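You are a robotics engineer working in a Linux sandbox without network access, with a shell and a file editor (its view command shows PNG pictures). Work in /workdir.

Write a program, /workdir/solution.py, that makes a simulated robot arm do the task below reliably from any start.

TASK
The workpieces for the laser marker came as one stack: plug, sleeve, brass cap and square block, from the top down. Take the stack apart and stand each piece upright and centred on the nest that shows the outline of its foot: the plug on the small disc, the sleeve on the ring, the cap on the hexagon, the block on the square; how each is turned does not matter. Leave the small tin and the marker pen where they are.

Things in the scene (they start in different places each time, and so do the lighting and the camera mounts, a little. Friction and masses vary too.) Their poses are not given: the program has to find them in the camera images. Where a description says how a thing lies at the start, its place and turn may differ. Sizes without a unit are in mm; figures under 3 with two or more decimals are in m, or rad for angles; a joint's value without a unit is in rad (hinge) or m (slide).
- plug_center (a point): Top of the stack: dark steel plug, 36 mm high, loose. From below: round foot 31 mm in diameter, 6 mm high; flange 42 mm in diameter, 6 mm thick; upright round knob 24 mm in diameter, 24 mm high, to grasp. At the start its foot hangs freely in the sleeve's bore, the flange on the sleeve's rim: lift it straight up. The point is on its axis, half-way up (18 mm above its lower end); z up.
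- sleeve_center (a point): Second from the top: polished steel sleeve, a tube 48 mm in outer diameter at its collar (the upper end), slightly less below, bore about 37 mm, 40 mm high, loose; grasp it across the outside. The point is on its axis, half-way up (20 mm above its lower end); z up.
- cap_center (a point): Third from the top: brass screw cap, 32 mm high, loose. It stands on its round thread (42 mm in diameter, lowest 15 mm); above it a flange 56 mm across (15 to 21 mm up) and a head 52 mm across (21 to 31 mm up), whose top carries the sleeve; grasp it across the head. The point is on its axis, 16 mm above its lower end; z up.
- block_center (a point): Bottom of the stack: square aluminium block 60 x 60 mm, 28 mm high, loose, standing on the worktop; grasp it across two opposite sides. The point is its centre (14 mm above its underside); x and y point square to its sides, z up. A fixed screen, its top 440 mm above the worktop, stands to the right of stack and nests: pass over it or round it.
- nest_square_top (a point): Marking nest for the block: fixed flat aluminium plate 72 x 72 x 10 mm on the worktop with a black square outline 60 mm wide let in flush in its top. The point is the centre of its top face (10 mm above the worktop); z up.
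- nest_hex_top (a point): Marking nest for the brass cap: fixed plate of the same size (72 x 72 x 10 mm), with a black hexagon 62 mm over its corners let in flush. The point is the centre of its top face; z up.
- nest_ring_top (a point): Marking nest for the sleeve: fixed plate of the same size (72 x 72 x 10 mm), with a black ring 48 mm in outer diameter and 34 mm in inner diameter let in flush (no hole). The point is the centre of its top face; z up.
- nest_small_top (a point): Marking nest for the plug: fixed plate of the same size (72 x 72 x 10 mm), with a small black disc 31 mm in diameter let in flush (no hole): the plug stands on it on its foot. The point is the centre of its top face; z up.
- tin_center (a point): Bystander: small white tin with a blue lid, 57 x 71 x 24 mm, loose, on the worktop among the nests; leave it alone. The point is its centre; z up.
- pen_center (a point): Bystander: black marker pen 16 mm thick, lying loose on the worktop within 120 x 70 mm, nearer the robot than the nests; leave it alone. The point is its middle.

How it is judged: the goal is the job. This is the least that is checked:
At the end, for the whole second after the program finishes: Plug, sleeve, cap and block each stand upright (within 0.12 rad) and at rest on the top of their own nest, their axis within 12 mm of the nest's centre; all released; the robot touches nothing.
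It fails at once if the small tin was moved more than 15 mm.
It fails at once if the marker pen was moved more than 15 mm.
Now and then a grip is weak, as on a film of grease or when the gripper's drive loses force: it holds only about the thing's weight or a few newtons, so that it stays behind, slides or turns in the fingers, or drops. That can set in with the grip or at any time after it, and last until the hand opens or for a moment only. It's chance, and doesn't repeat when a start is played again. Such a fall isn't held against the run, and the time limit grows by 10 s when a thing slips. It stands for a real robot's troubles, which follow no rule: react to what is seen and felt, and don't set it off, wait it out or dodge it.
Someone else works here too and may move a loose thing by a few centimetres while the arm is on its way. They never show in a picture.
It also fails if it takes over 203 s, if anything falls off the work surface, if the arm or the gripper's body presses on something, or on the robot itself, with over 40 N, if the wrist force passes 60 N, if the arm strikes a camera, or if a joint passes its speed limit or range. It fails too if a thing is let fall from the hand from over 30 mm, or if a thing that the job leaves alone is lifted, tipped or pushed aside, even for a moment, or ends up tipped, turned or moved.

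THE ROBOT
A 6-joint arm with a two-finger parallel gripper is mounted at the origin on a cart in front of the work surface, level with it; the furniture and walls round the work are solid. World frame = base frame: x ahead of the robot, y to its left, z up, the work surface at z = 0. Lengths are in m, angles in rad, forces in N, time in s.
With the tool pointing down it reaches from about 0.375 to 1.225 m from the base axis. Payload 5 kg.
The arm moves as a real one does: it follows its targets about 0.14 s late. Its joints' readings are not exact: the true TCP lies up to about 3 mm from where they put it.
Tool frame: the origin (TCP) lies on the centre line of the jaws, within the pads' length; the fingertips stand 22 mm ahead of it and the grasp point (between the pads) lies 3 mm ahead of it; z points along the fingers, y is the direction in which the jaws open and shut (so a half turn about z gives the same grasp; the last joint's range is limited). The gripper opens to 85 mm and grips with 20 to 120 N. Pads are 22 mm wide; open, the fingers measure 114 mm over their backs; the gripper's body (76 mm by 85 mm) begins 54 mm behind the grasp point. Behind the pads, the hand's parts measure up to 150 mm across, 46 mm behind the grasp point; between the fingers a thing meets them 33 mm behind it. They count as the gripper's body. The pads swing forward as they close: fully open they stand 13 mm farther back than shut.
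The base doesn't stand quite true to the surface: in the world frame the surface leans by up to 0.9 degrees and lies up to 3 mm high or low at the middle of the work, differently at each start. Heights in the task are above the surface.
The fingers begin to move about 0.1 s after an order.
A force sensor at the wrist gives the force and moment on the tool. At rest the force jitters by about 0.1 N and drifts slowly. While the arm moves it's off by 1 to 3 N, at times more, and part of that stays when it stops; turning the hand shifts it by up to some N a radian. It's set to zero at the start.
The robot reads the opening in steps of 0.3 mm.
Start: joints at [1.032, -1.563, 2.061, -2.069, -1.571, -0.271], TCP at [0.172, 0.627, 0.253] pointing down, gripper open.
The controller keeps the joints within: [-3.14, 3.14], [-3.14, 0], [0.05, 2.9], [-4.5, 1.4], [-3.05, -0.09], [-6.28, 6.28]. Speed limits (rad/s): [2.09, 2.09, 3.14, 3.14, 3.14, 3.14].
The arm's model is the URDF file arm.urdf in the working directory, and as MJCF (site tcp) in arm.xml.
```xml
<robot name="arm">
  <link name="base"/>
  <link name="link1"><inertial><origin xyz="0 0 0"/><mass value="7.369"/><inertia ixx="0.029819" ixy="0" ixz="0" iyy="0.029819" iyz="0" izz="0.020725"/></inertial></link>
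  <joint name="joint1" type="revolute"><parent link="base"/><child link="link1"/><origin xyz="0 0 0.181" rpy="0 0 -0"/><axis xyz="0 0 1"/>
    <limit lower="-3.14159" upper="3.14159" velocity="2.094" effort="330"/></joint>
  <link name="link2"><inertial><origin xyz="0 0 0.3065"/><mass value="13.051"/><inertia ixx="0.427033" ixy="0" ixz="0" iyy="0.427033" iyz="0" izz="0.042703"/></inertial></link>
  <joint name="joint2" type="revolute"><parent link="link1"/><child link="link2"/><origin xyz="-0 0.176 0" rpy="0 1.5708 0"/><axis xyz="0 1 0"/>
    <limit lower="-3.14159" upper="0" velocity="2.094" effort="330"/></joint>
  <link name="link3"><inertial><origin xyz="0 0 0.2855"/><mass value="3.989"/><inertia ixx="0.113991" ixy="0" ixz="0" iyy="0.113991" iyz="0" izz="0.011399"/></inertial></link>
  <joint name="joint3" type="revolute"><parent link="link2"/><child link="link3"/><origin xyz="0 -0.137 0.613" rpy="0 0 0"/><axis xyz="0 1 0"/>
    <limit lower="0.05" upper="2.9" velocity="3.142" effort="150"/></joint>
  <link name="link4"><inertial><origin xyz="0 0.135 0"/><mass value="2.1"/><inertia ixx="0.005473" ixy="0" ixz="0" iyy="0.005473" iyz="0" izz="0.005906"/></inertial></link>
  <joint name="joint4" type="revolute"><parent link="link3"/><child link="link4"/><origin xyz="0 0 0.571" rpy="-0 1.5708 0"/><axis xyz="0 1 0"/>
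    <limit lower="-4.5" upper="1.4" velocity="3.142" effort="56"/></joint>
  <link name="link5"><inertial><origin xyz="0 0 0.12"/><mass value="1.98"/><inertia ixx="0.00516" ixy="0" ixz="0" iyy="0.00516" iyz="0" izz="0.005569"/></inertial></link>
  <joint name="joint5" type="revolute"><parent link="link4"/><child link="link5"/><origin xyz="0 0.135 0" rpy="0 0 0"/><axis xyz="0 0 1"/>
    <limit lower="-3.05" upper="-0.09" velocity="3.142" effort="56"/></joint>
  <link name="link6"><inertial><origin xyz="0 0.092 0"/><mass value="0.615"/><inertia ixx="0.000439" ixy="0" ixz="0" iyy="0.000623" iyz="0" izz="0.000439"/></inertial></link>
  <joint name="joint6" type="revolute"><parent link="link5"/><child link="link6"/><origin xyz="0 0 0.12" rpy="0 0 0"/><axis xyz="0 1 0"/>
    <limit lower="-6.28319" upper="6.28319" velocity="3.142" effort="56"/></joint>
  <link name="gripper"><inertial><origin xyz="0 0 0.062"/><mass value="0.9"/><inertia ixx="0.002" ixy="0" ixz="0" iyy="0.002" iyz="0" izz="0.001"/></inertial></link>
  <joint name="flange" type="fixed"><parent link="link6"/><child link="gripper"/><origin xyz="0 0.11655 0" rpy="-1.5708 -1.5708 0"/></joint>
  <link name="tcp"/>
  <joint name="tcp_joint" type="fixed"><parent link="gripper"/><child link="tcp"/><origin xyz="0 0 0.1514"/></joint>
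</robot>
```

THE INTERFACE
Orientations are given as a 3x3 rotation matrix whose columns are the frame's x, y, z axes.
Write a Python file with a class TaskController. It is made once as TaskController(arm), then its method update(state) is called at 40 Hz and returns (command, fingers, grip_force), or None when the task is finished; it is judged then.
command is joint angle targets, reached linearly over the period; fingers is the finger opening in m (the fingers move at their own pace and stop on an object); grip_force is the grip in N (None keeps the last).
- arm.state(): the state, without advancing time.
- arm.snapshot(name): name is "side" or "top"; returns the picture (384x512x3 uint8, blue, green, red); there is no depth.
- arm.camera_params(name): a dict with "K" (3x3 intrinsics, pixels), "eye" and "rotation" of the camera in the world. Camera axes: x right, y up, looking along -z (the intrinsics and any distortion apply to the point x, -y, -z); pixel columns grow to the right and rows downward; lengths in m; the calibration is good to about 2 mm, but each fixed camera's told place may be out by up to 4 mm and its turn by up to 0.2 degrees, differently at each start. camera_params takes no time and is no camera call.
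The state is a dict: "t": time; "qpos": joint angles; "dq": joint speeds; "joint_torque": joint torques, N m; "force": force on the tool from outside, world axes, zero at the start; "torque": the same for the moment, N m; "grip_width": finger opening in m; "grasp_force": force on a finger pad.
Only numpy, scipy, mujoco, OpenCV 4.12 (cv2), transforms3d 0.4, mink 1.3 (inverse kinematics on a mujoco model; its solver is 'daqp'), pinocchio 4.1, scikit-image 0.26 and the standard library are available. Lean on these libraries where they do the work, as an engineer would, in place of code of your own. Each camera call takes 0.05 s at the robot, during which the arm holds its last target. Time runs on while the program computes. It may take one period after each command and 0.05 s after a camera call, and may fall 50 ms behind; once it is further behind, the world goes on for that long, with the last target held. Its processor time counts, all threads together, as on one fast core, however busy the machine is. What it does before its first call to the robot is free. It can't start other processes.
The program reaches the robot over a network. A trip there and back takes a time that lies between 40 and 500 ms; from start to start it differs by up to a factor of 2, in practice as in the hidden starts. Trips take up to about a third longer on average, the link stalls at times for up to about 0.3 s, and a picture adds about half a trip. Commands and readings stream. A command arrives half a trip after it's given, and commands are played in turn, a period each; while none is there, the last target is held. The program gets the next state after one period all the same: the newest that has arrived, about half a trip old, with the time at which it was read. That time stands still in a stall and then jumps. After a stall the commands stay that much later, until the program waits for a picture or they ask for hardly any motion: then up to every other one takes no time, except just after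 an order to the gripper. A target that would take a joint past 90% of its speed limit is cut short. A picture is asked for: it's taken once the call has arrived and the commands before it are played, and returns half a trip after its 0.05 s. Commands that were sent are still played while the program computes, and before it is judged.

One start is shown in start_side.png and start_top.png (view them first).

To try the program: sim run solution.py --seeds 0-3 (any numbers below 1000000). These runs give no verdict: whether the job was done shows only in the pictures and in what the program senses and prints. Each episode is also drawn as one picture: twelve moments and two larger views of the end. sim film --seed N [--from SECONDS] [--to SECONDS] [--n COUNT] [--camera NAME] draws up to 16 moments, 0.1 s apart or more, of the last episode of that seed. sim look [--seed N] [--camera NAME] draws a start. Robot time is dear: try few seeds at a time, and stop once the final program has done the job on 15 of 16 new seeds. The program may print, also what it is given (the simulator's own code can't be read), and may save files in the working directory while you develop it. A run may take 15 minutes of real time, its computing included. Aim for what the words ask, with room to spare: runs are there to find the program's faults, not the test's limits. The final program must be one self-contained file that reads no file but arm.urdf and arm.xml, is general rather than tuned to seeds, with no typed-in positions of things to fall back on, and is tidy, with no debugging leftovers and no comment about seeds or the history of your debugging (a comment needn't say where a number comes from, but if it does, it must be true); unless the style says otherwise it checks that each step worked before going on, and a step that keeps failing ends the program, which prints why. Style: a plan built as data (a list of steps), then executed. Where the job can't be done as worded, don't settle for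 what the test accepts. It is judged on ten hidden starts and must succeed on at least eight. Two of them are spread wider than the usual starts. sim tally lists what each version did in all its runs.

View /workdir/start_side.png

View /workdir/start_top.png

```bash
cd /workdir; ls -la; cat arm.xml; sim --help; sim run --help; sim look --help; sim film --help; nproc
```

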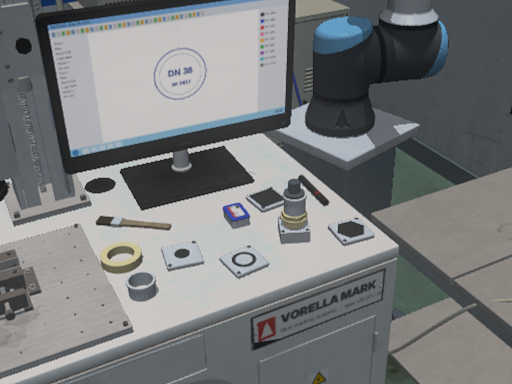

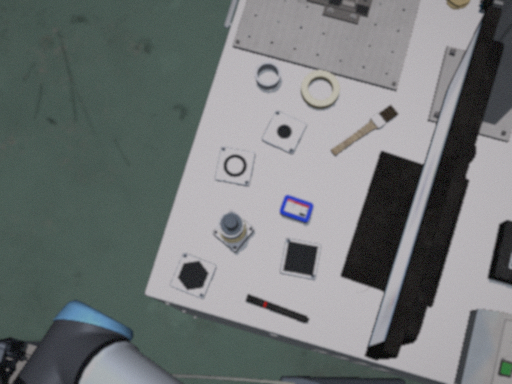

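```text
total 604
drwxr-xr-x  3 agent agent   4096 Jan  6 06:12 .
drwxr-xr-x 23 root  root    4096 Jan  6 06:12 ..
-rw-r--r--  1 agent agent   2861 Jan  1  1970 arm.urdf
-rw-r--r--  1 agent agent   1916 Jan  1  1970 arm.xml
drwxr-xr-x  2 agent agent   4096 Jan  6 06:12 pics
-rw-r--r--  1 agent agent 277358 Jan  1  1970 start_side.png
-rw-r--r--  1 agent agent 316929 Jan  1  1970 start_top.png
<mujoco model="arm">
  <compiler angle="radian" eulerseq="XYZ"/>
  <worldbody>
    <body name="link1" pos="0 0 0.181" euler="0 0 -0">
      <joint name="joint1" axis="0 0 1" range="-3.14159 3.14159" armature="7.38"/>
      <inertial pos="0 0 0" mass="7.369" fullinertia="0.029819 0.029819 0.020725 0 0 0"/>
      <body name="link2" pos="-0 0.176 0" euler="0 1.5708 0">
        <joint name="joint2" axis="0 1 0" range="-3.14159 0" armature="7.38"/>
        <inertial pos="0 0 0.3065" mass="13.051" fullinertia="0.427033 0.427033 0.042703 0 0 0"/>
        <body name="link3" pos="0 -0.137 0.613" euler="0 0 0">
          <joint name="joint3" axis="0 1 0" range="0.05 2.9" armature="2.77"/>
          <inertial pos="0 0 0.2855" mass="3.989" fullinertia="0.113991 0.113991 0.011399 0 0 0"/>
          <body name="link4" pos="0 0 0.571" euler="-0 1.5708 0">
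            <joint name="joint4" axis="0 1 0" range="-4.5 1.4" armature="0.847"/>
            <inertial pos="0 0.135 0" mass="2.1" fullinertia="0.005473 0.005473 0.005906 0 0 0"/>
            <body name="link5" pos="0 0.135 0" euler="0 0 0">
              <joint name="joint5" axis="0 0 1" range="-3.05 -0.09" armature="0.839"/>
              <inertial pos="0 0 0.12" mass="1.98" fullinertia="0.00516 0.00516 0.005569 0 0 0"/>
              <body name="link6" pos="0 0 0.12" euler="0 0 0">
                <joint name="joint6" axis="0 1 0" range="-6.28319 6.28319" armature="0.833"/>
                <inertial pos="0 0.092 0" mass="0.615" fullinertia="0.000439 0.000623 0.000439 0 0 0"/>
                <body name="gripper" pos="0 0.11655 0" euler="-1.5708 -1.5708 0">
                  <inertial pos="0 0 0.062" mass="0.9" diaginertia="0.002 0.002 0.001"/>
                  <site name="tcp" pos="0 0 0.1514"/>
                </body>
              </body>
            </body>
          </body>
        </body>
      </body>
    </body>
  </worldbody>
</mujoco>usage: sim [-h] {run,look,film,tally} ...

positional arguments:
  {run,look,film,tally}

options:
  -h, --help            show this help message and exit
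usage: sim run [-h] [--seeds SEEDS] [--film] program

positional arguments:
  program

options:
  -h, --help     show this help message and exit
  --seeds SEEDS
  --film
usage: sim look [-h] [--seed SEED] [--camera CAMERA]

options:
  -h, --help       show this help message and exit
  --seed SEED
  --camera CAMERA
usage: sim film [-h] [--seed SEED] [--from START] [--to STOP] [--n N]
                [--camera CAMERA]

options:
  -h, --help       show this help message and exit
  --seed SEED
  --from START
  --to STOP
  --n N
  --camera CAMERA
4
```

```bash
cd /workdir; for s in 1 2 3; do sim look --seed $s; done; sim look --seed 1 --camera top; ls pics; sim tally
```

```text
picture: /workdir/pics/look_1.png
picture: /workdir/pics/look_2.png
picture: /workdir/pics/look_3.png
picture: /workdir/pics/look_4.png
look_1.png
look_2.png
look_3.png
look_4.png
no runs yet
```

View /workdir/pics/look_1.png

View /workdir/pics/look_4.png

```bash
cd /workdir; python -c "
import cv2,glob
for f in sorted(glob.glob('pics/*')): print(f,cv2.imread(f).shape)"
```

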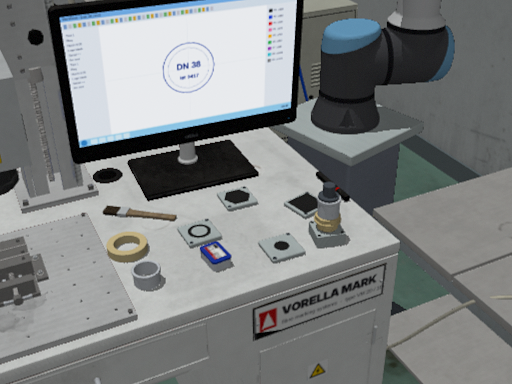

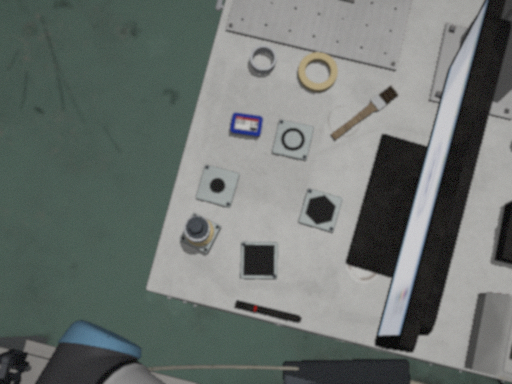

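```text
pics/look_1.png (384, 512, 3)
pics/look_2.png (384, 512, 3)
pics/look_3.png (384, 512, 3)
pics/look_4.png (384, 512, 3)
```

```bash
cd /workdir; mkdir -p data; cat > probe.py <<'E'
import numpy as np, pickle, time, os
class TaskController:
    def __init__(s, arm):
        s.arm=arm
        d={'t':[]}
        for n in('top','side'):
            d[n+'_p']=arm.camera_params(n)
            d[n]=[]
            for i in range(3):
                d[n].append(arm.snapshot(n)); d['t'].append(arm.state()['t'])
        d['state']=arm.state()
        print(d['top_p'],d['side_p'],d['t'],d['state'])
        pickle.dump(d,open('data/p_%d.pkl'%time.time_ns(),'wb'))
    def update(s,state): return None
E
sim run probe.py --seeds 0-5; ls data pics
```

```text
seed 0: ran (3.46 s)
  peaks (forces smoothed over 0.04 s; joint_speed as a share of its limit): {'wrist_N': 0.02, 'joint_speed': 0.0}
  printed:
    {'K': array([[709.29106011,   0.        , 262.02715843],
           [  0.        , 709.29106011, 195.25029681],
           [  0.        ,   0.        ,   1.        ]]), 'eye': array([0.26885645, 0.25261707, 1.38545915]), 'rotation': array([[-0.0031519 ,  0.97924426, -0.20265918],
           [-0.99996952, -0.00453413, -0.00635661],
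           [-0.00714356,  0.20263297,  0.9792287 ]])} {'K': array([[660.58205154,   0.        , 259.20390567],
           [  0.        , 660.58205154, 189.08627594],
           [  0.        ,   0.        ,   1.        ]]), 'eye': array([1.26215334, 1.08769538, 0.78057646]), 'rotation': array([[-0.75206414, -0.34206714,  0.56337342],
           [ 0.65905968, -0.38211378,  0.64778808],
           [-0.00631427,  0.85847489,  0.51281672]])} [0.25, 0.5917, 0.975, 1.3167, 1.65, 2.0667] {'t': 2.0667, 'qpos': array([ 1.03199876, -1.56330147,  2.06119734, -2.06880152, -1.57080158,
           -0.2710026 ]), 'dq': array([ 4.04901855e-04,  3.69957374e-04,  1.90957940e-06,  6.84144257e-04,
           -3.95386991e-04, -2.67556892e-04]), 'joint_torque': array([ 2.76075704e-02, -4.29338833e+01, -4.12769654e+01, -4.09887401e+00,
           -1.91580340e-02,  4.46103717e-03]), 'force': array([ 0.11769038, -0.08635022, -0.09512102]), 'torque': array([-0.00085402, -0.00688785, -0.00183676]), 'grasp_force': 0.0, 'grip_width': 0.08544900000000001}
seed 1: ran (3.56 s)
  peaks (forces smoothed over 0.04 s; joint_speed as a share of its limit): {'wrist_N': 0.04, 'joint_speed': 0.0}
  printed:
    {'K': array([[709.29106011,   0.        , 262.02715843],
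           [  0.        , 709.29106011, 195.25029681],
           [  0.        ,   0.        ,   1.        ]]), 'eye': array([0.28790142, 0.25387249, 1.38263948]), 'rotation': array([[-0.0190223 ,  0.98586565, -0.16645441],
           [-0.99980259, -0.01780087,  0.00882694],
           [ 0.00573914,  0.16658946,  0.98600964]])} {'K': array([[660.58205154,   0.        , 259.20390567],
           [  0.        , 660.58205154, 189.08627594],
           [  0.        ,   0.        ,   1.        ]]), 'eye': array([1.28928209, 1.10003328, 0.78373547]), 'rotation': array([[-7.48709943e-01, -3.40049891e-01,  5.69033823e-01],
           [ 6.62897595e-01, -3.84647803e-01,  6.42349474e-01],
           [ 4.46741712e-04,  8.58144591e-01,  5.13407890e-01]])} [0.2667, 0.5917, 1.05, 1.425, 1.7667, 2.1417] {'t': 2.1417, 'qpos': array([ 1.03200496, -1.56329734,  2.06120064, -2.06880378, -1.57080084,
           -0.27099915]), 'dq': array([ 8.83886457e-04, -3.02230245e-06, -1.47989805e-04,  7.54807388e-05,
           -1.40998336e-04, -4.42370354e-04]), 'joint_torque': array([-6.95477687e-01, -4.18856532e+01, -4.15890573e+01, -4.12059066e+00,
           -3.51771345e-02,  4.76239638e-03]), 'force': array([-0.02332344,  0.1670345 ,  0.09443938]), 'torque': array([-0.00560275, -0.00080978,  0.00092007]), 'grasp_force': 0.0, 'grip_width': 0.08544900000000001}
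seed 2: ran (4.19 s)
  peaks (forces smoothed over 0.04 s; joint_speed as a share of its limit): {'wrist_N': 0.04, 'joint_speed': 0.0}
  printed:
    {'K': array([[709.29106011,   0.        , 262.02715843],
           [  0.        , 709.29106011, 195.25029681],
           [  0.        ,   0.        ,   1.        ]]), 'eye': array([0.25155491, 0.23154063, 1.40496534]), 'rotation': array([[-0.02856642,  0.97946335, -0.19958836],
           [-0.99942104, -0.03167801, -0.01241341],
           [-0.01848104,  0.1991182 ,  0.9798012 ]])} {'K': array([[660.58205154,   0.        , 259.20390567],
           [  0.        , 660.58205154, 189.08627594],
           [  0.        ,   0.        ,   1.        ]]), 'eye': array([1.28191001, 1.08483818, 0.7989075 ]), 'rotation': array([[-0.73967489, -0.36450245,  0.56570224],
           [ 0.67285572, -0.38546534,  0.63141243],
           [-0.01209278,  0.8476759 ,  0.53037659]])} [0.3, 0.8, 1.2583, 1.7917, 2.25, 2.75] {'t': 2.75, 'qpos': array([ 1.03200303, -1.56329535,  2.06119687, -2.0688    , -1.57080073,
           -0.2710049 ]), 'dq': array([ 0.00030814,  0.00019907, -0.00105314,  0.00058859, -0.00010466,
           -0.00085596]), 'joint_torque': array([ 2.00215359e-01, -4.31787467e+01, -4.11993617e+01, -4.08618489e+00,
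           -2.61823440e-02,  2.61253790e-03]), 'force': array([ 0.1067066 ,  0.00980016, -0.00880922]), 'torque': array([ 0.00152223, -0.00022619,  0.00285642]), 'grasp_force': 0.0, 'grip_width': 0.08544900000000001}
seed 3: ran (3.92 s)
  peaks (forces smoothed over 0.04 s; joint_speed as a share of its limit): {'wrist_N': 0.06, 'joint_speed': 0.0}
  printed:
    {'K': array([[709.29106011,   0.        , 262.02715843],
           [  0.        , 709.29106011, 195.25029681],
           [  0.        ,   0.        ,   1.        ]]), 'eye': array([0.24992272, 0.23957942, 1.3953628 ]), 'rotation': array([[-0.01224416,  0.97966446, -0.20026889],
           [-0.99986756, -0.01414273, -0.00805215],
           [-0.01072075,  0.20014377,  0.97970788]])} {'K': array([[660.58205154,   0.        , 259.20390567],
           [  0.        , 660.58205154, 189.08627594],
           [  0.        ,   0.        ,   1.        ]]), 'eye': array([1.24983614, 1.08633505, 0.79724499]), 'rotation': array([[-0.75931338, -0.34534291,  0.55152648],
           [ 0.6506082 , -0.4189655 ,  0.63338525],
           [ 0.01233546,  0.83976555,  0.54280904]])} [0.3167, 0.7083, 1.2167, 1.625, 2.05, 2.4833] {'t': 2.4833, 'qpos': array([ 1.03200365, -1.5633038 ,  2.06120343, -2.06880085, -1.57080063,
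           -0.27100416]), 'dq': array([ 3.52484725e-05, -2.97903927e-05, -1.43285595e-04,  2.20876164e-04,
           -8.19301246e-04, -5.60154105e-05]), 'joint_torque': array([ 8.19897409e-01, -4.32590803e+01, -4.11763986e+01, -4.08203398e+00,
            1.30130066e-02, -1.00415446e-02]), 'force': array([-0.02770438, -0.15260576, -0.09336483]), 'torque': array([-0.00494627,  0.00257017, -0.00343088]), 'grasp_force': 0.0, 'grip_width': 0.08544900000000001}
seed 4: ran (4.28 s)
  peaks (forces smoothed over 0.04 s; joint_speed as a share of its limit): {'wrist_N': 0.03, 'joint_speed': 0.0}
  printed:
    {'K': array([[709.29106011,   0.        , 262.02715843],
           [  0.        , 709.29106011, 195.25029681],
           [  0.        ,   0.        ,   1.        ]]), 'eye': array([0.28468136, 0.2548854 , 1.38232973]), 'rotation': array([[-0.07224397,  0.97796172, -0.1958869 ],
           [-0.99738426, -0.07129611,  0.01189525],
           [-0.00233288,  0.19623387,  0.98055435]])} {'K': array([[660.58205154,   0.        , 259.20390567],
           [  0.        , 660.58205154, 189.08627594],
           [  0.        ,   0.        ,   1.        ]]), 'eye': array([1.2755736 , 1.10344071, 0.78865606]), 'rotation': array([[-0.77536606, -0.30172876,  0.55476773],
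           [ 0.63083421, -0.41075437,  0.65827734],
           [ 0.02925207,  0.86037236,  0.50882582]])} [0.375, 0.9417, 1.4, 1.8917, 2.3583, 2.8333] {'t': 2.8333, 'qpos': array([ 1.03200138, -1.56329868,  2.06119956, -2.06879672, -1.57079891,
           -0.27099929]), 'dq': array([ 0.00051018, -0.00047695, -0.00113876,  0.00058553, -0.00022047,
            0.0001453 ]), 'joint_torque': array([-5.03567105e-01, -4.18974150e+01, -4.15838049e+01, -4.12353114e+00,
           -2.15245721e-02, -6.08590422e-03]), 'force': array([ 0.11993281, -0.00221557,  0.01886951]), 'torque': array([-0.0042804 ,  0.00032417,  0.00452089]), 'grasp_force': 0.0, 'grip_width': 0.08544900000000001}
seed 5: ran (4.89 s)
  peaks (forces smoothed over 0.04 s; joint_speed as a share of its limit): {'wrist_N': 0.03, 'joint_speed': 0.0}
  printed:
    {'K': array([[709.29106011,   0.        , 262.02715843],
           [  0.        , 709.29106011, 195.25029681],
           [  0.        ,   0.        ,   1.        ]]), 'eye': array([0.24671137, 0.23365719, 1.40578209]), 'rotation': array([[-0.03571855,  0.97724278, -0.20909505],
           [-0.99922852, -0.03834141, -0.00850272],
           [-0.01632622,  0.20863003,  0.97785836]])} {'K': array([[660.58205154,   0.        , 259.20390567],
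           [  0.        , 660.58205154, 189.08627594],
           [  0.        ,   0.        ,   1.        ]]), 'eye': array([1.29175215, 1.07928647, 0.78848959]), 'rotation': array([[-0.72415623, -0.36818851,  0.58312518],
           [ 0.68958861, -0.376684  ,  0.61852786],
           [-0.00808092,  0.85002728,  0.52667667]])} [0.5, 1.0833, 1.6417, 2.2, 2.775, 3.4] {'t': 3.4, 'qpos': array([ 1.03200123, -1.56330328,  2.0612025 , -2.06880178, -1.57079877,
           -0.27099959]), 'dq': array([ 0.00053207, -0.00056173, -0.00100222,  0.00058123, -0.00139608,
            0.00019976]), 'joint_torque': array([ 6.26813984e-02, -4.32140686e+01, -4.11825989e+01, -4.08804853e+00,
           -2.36311328e-02, -6.39646453e-03]), 'force': array([-0.02903002, -0.14313791,  0.01099292]), 'torque': array([-0.00552171, -0.00376753, -0.00311556]), 'grasp_force': 0.0, 'grip_width': 0.08544900000000001}
6 run
data:
p_1799216194161694184.pkl
p_1799216195400603213.pkl
p_1799216195624574135.pkl
p_1799216197254952822.pkl
p_1799216238468605336.pkl
p_1799216238910263669.pkl

pics:
look_1.png
look_2.png
look_3.png
look_4.png
```

```bash
cd /workdir; cat > vz.py <<'E'
import numpy as np,cv2,pickle,glob
def proj(p,P):
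    c=(np.asarray(P)-p['eye'])@p['rotation']; c=c*[1,-1,-1]
    u=c@p['K'].T; return u[...,:2]/u[...,2:]
def rect(img,p,z,x0=0.3,x1=1.0,y0=-0.1,y1=0.55,res=0.001):
    xs=np.arange(x1,x0,-res); ys=np.arange(y1,y0,-res)
    X,Y=np.meshgrid(xs,ys,indexing='ij')
    uv=proj(p,np.stack([X,Y,np.full_like(X,z)],-1)).astype(np.float32)
    return cv2.remap(img,uv[...,0],uv[...,1],cv2.INTER_CUBIC)
def load(): return [pickle.load(open(f,'rb')) for f in sorted(glob.glob('data/p_*'))]
E
python -c "
from vz import *
D=load()
ims=[]
for d in D:
    r=rect(np.mean(d['top'],0).astype(np.uint8),d['top_p'],0.01)
    for x in np.arange(.3,1,.1): cv2.putText(r,'%.1f'%x,(0,int((1-x)*1000)),0,.4,(0,255,255))
    for y in np.arange(-.1,.55,.1): cv2.putText(r,'|%.1f'%y,(int((.55-y)*1000),10),0,.4,(0,0,255))
    ims.append(r)
cv2.imwrite('a.png',np.vstack([np.hstack(ims[:3]),np.hstack(ims[3:6])]))
d=D[0]
a=cv2.resize(d['top'][0][90:330,140:360],None,fx=4,fy=4,interpolation=cv2.INTER_CUBIC)
b=cv2.resize(d['side'][0][110:350,150:400],None,fx=4,fy=4,interpolation=cv2.INTER_CUBIC)
cv2.imwrite('b.png',np.hstack([a,b]))
for n in('top','side'): print(np.std(d[n][0].astype(float)-d[n][1])/1.414)
"
```

View /workdir/a.png

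View /workdir/b.png

```text
2.4179395852867756
0.9639724870411109
```

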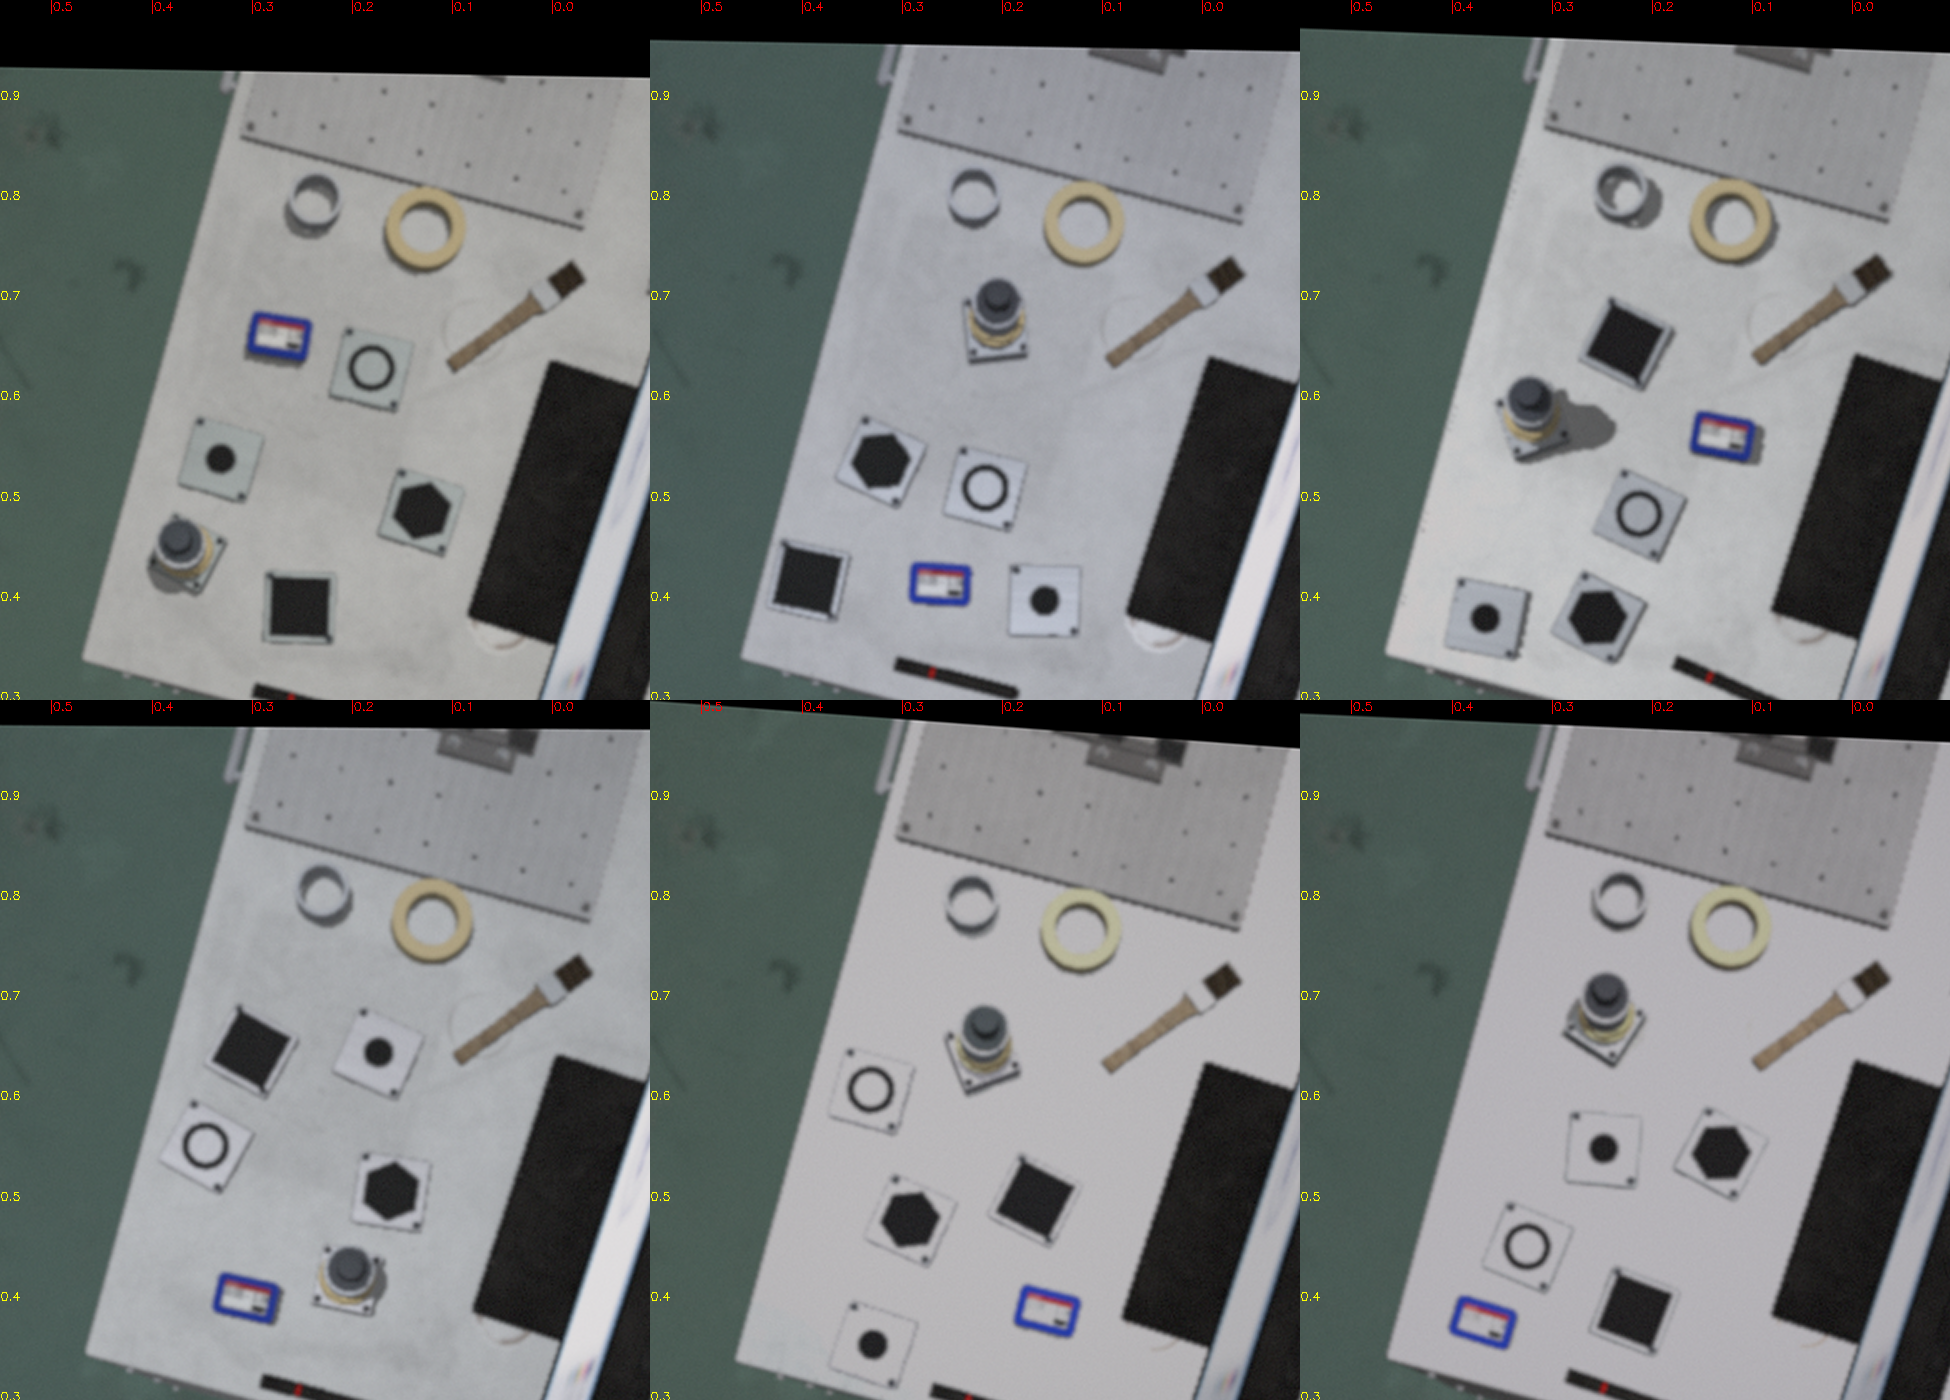

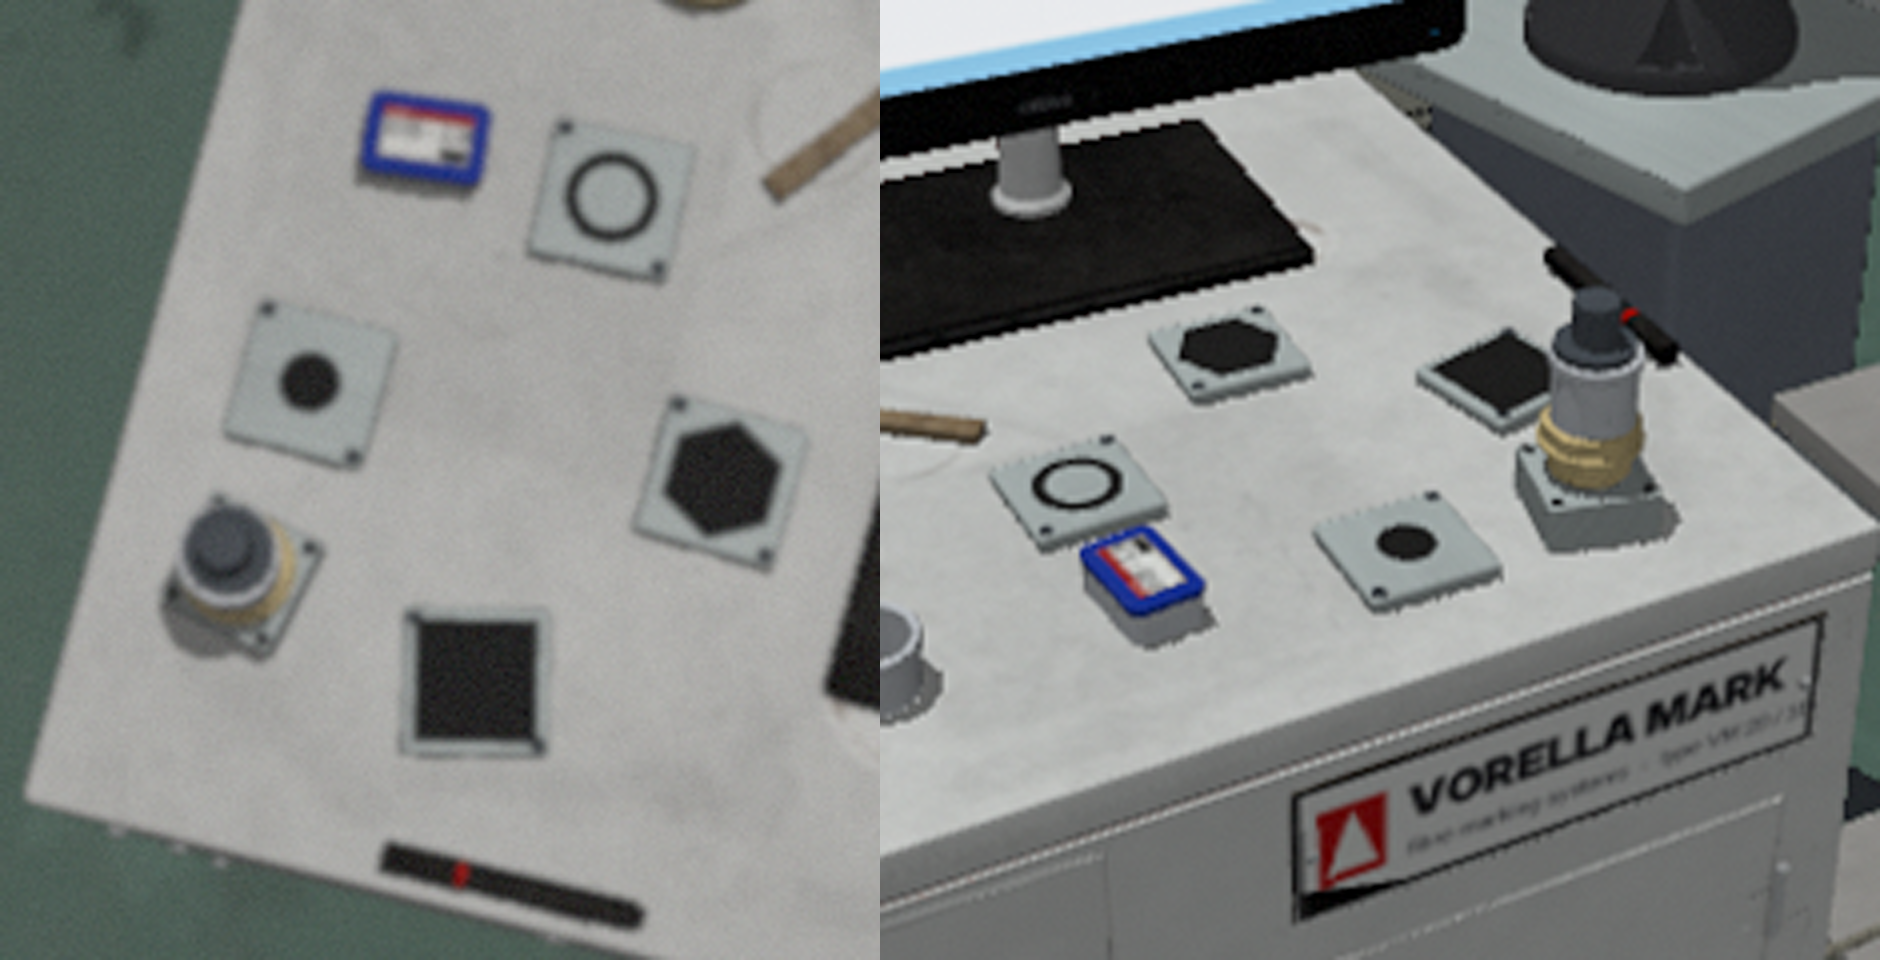

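```bash
cd /workdir; python -c "
from vz import *
D=load()
d=D[1]
cv2.imwrite('a.png',np.hstack([cv2.resize((255*(np.mean(d[n],0)/255)**.6).astype(np.uint8),None,fx=2,fy=2,interpolation=cv2.INTER_CUBIC) for n in('top','side')]))
rows=[]
for n in ('top','side'):
  row=[]
  for d,c in zip(D,[(.44,.365),(.665,.205),(.575,.315),(.415,.205),(.645,.22),(.675,.245)]):
    u=proj(d[n+'_p'],[*c,.06]).astype(int)
    im=np.mean(d[n],0).astype(np.uint8)
    row.append(cv2.resize(im[u[1]-45:u[1]+45,u[0]-28:u[0]+28],None,fx=6,fy=6,interpolation=cv2.INTER_CUBIC))
  rows.append(np.hstack(row))
cv2.imwrite('b.png',np.vstack(rows))
"; python -c "
import os
for g in ('egl','osmesa'):
    os.system('MUJOCO_GL=%s python -c \"import mujoco;m=mujoco.MjModel.from_xml_path(\'arm.xml\');r=mujoco.Renderer(m);print(1)\" 2>&1 | tail -1'%g)"
```

View /workdir/a.png

View /workdir/b.png

```text
AttributeError: 'NoneType' object has no attribute 'eglQueryString'
AttributeError: 'NoneType' object has no attribute 'glGetError'
```

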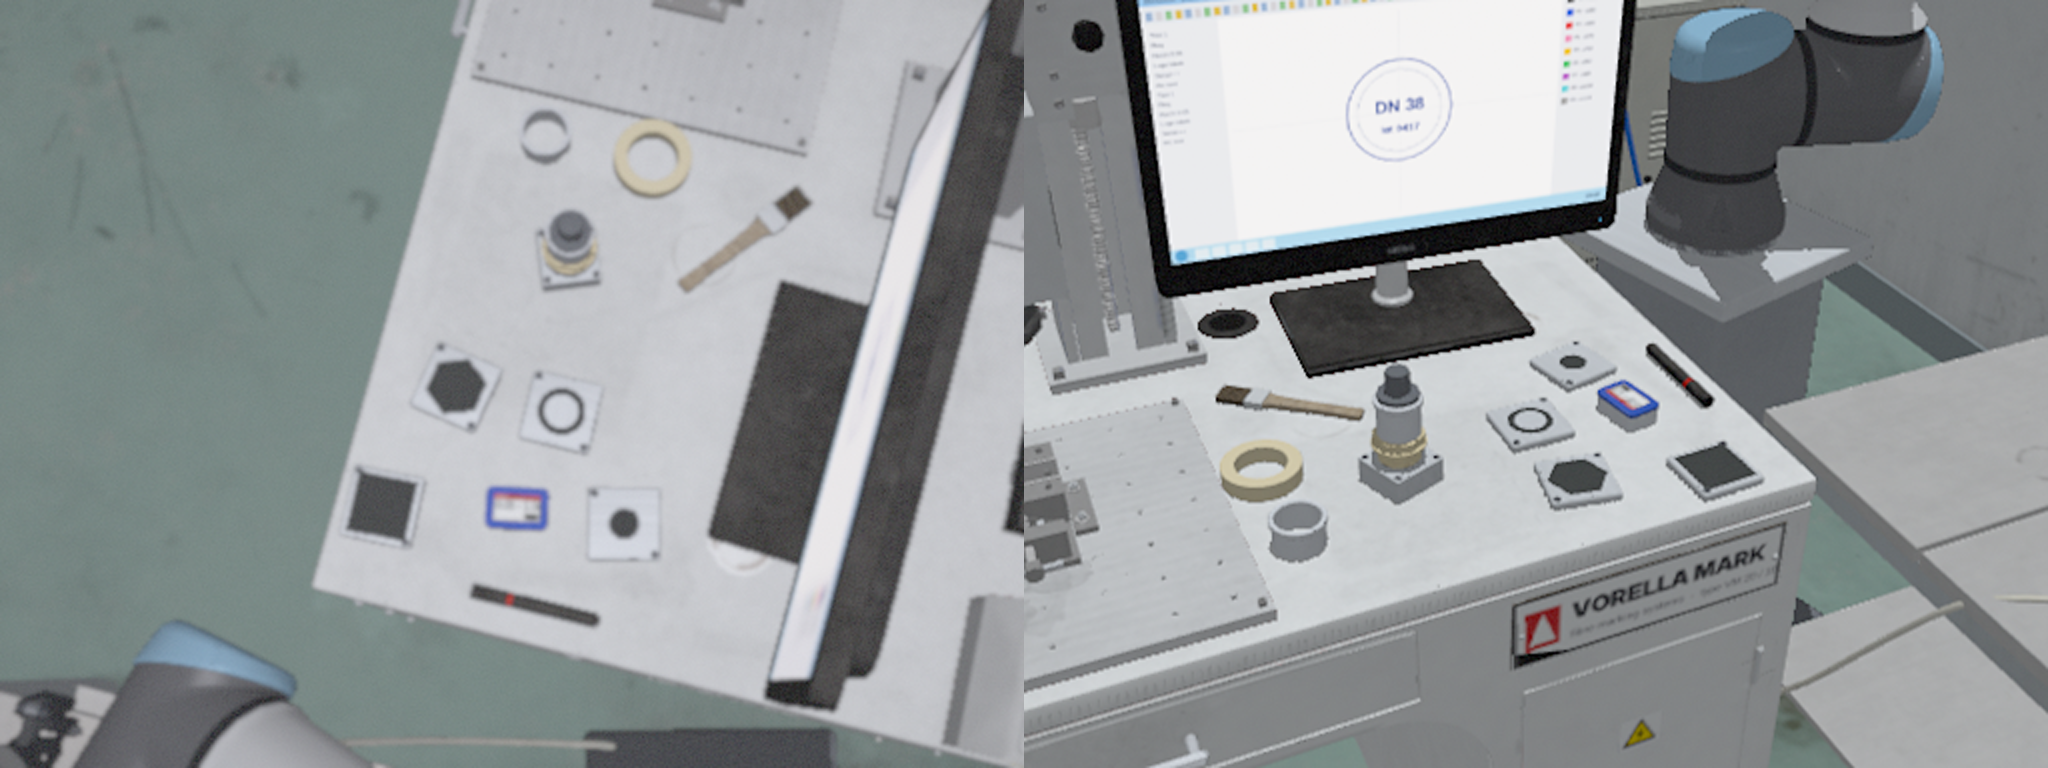

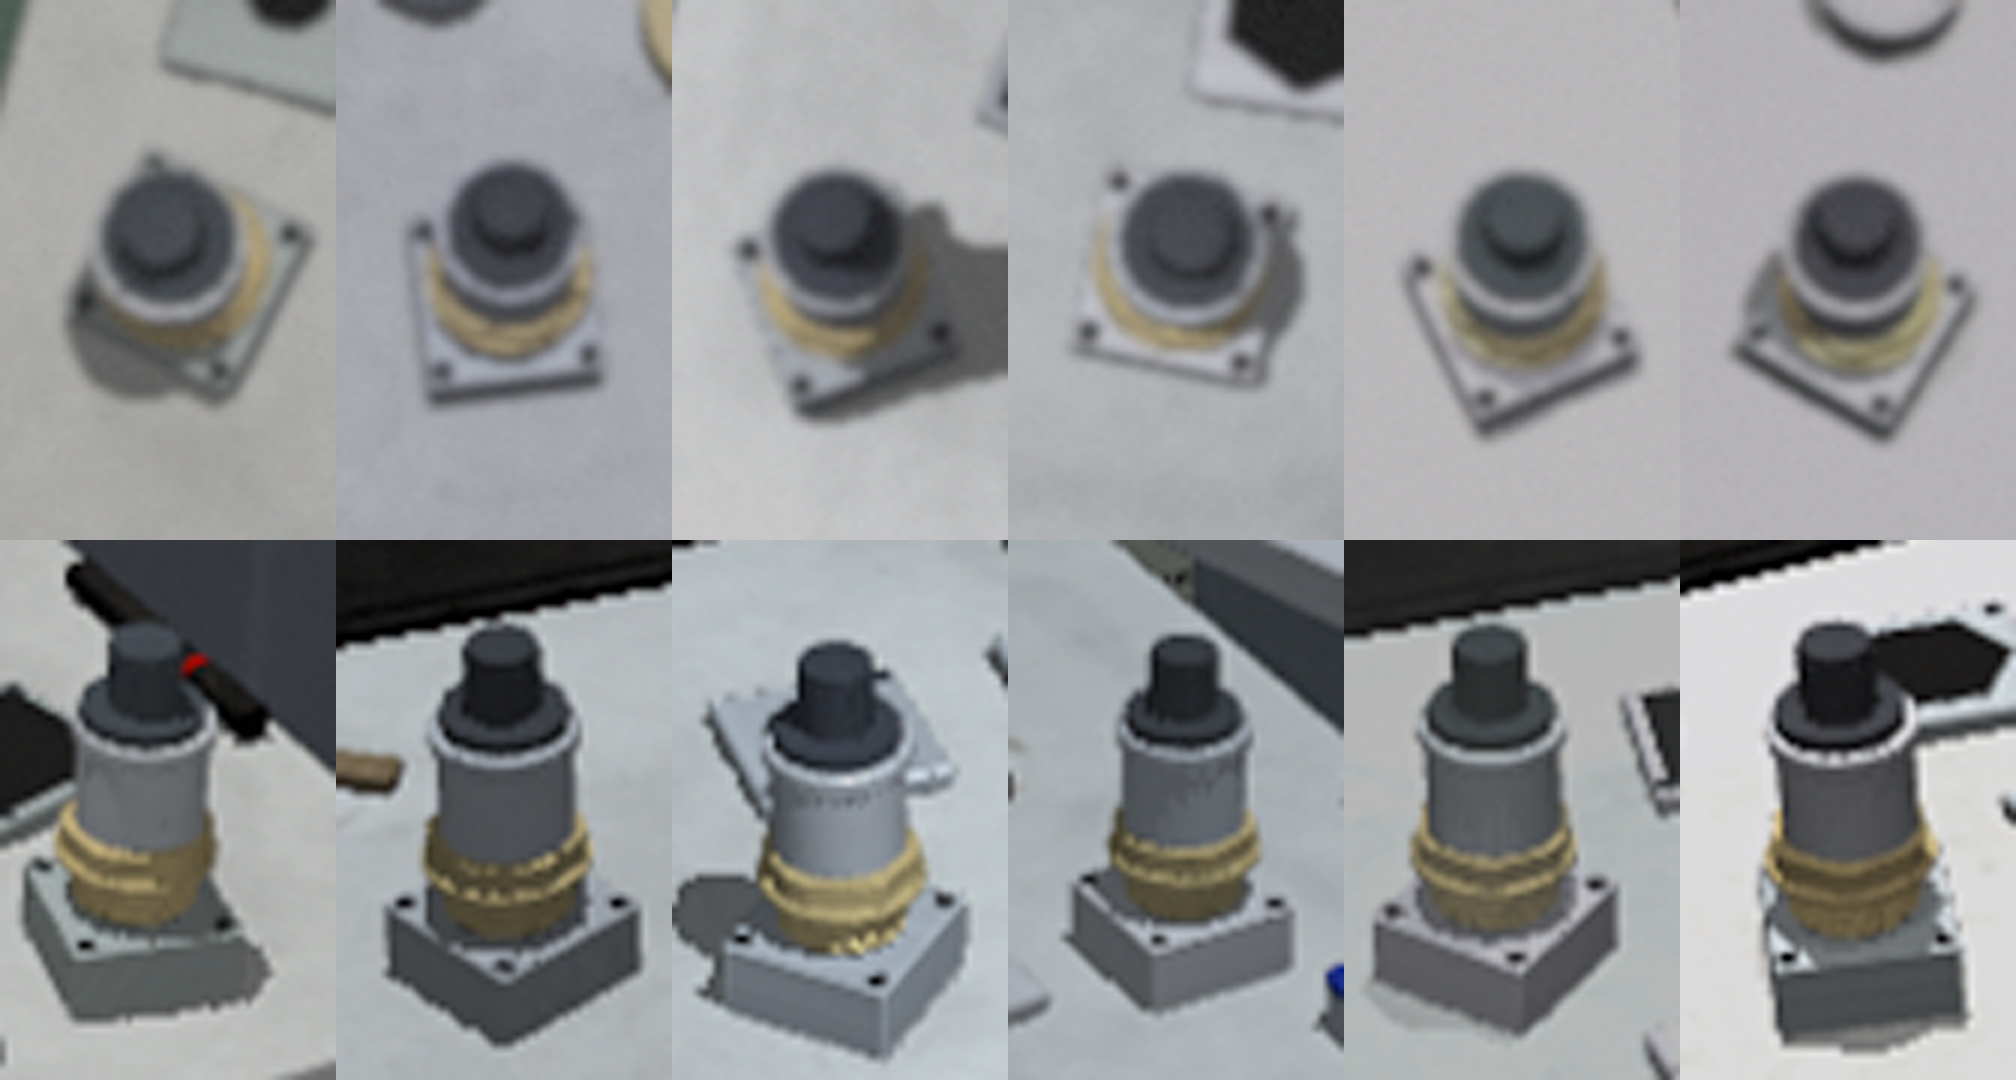

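```bash
cd /workdir; cat >> vz.py <<'E'
def ray(p,uv):
    c=np.linalg.solve(p['K'],[*uv,1.])*[1,-1,-1]; return p['rotation']@c
def back(p,uv,z):
    r=ray(p,uv); return p['eye']+r*(z-p['eye'][2])/r[2]
def tri(d,a,b):
    A=np.c_[ray(d['top_p'],a),-ray(d['side_p'],b)]
    s=np.linalg.lstsq(A,d['side_p']['eye']-d['top_p']['eye'],rcond=None)[0]
    return d['top_p']['eye']+A[:,0]*s[0], d['side_p']['eye']-A[:,1]*s[1]
E
python -c "
from vz import *
import mujoco
np.set_printoptions(precision=3,suppress=True)
d=load()[1]
print('bottom near',tri(d,(767/2,697/2),((1614-1024)/2,226/2)))
for uv in [(812,706),(838,708),(990,20)]: print('top',back(d['top_p'],np.array(uv)/2,.44))
print('far bottom',tri(d,(912/2,150/2),((1160-1024)/2,296/2)))
print('table corner',tri(d,(313/2,586/2),((1814-1024)/2,478/2)))
print('edges',back(d['top_p'],(475/2,0),0),back(d['top_p'],(1000/2,760/2),0))
m=mujoco.MjModel.from_xml_path('arm.xml');x=mujoco.MjData(m)
x.qpos[:]=d['state']['qpos'];mujoco.mj_kinematics(m,x);print(x.xpos,x.site_xpos,x.site_xmat.reshape(3,3))
"
```

```text
bottom near (array([0.233, 0.034, 0.077]), array([0.226, 0.04 , 0.076]))
top [0.231 0.061 0.44 ]
top [0.23  0.044 0.44 ]
top [ 0.714 -0.093  0.44 ]
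far bottom (array([ 0.748, -0.128,  0.093]), array([ 0.745, -0.125,  0.091]))
table corner (array([ 0.343,  0.461, -0.007]), array([ 0.342,  0.463, -0.007]))
edges [0.96  0.298 0.   ] [ 0.17  -0.197  0.   ]
[[ 0.     0.     0.   ]
 [ 0.     0.     0.181]
 [-0.151  0.09   0.181]
 [-0.031  0.024  0.794]
 [ 0.226  0.455  0.521]
 [ 0.11   0.524  0.521]
 [ 0.172  0.627  0.521]
 [ 0.172  0.627  0.405]] [[0.172 0.627 0.253]] [[ 0.265  0.964  0.   ]
 [ 0.964 -0.265  0.   ]
 [ 0.     0.    -1.   ]]
```

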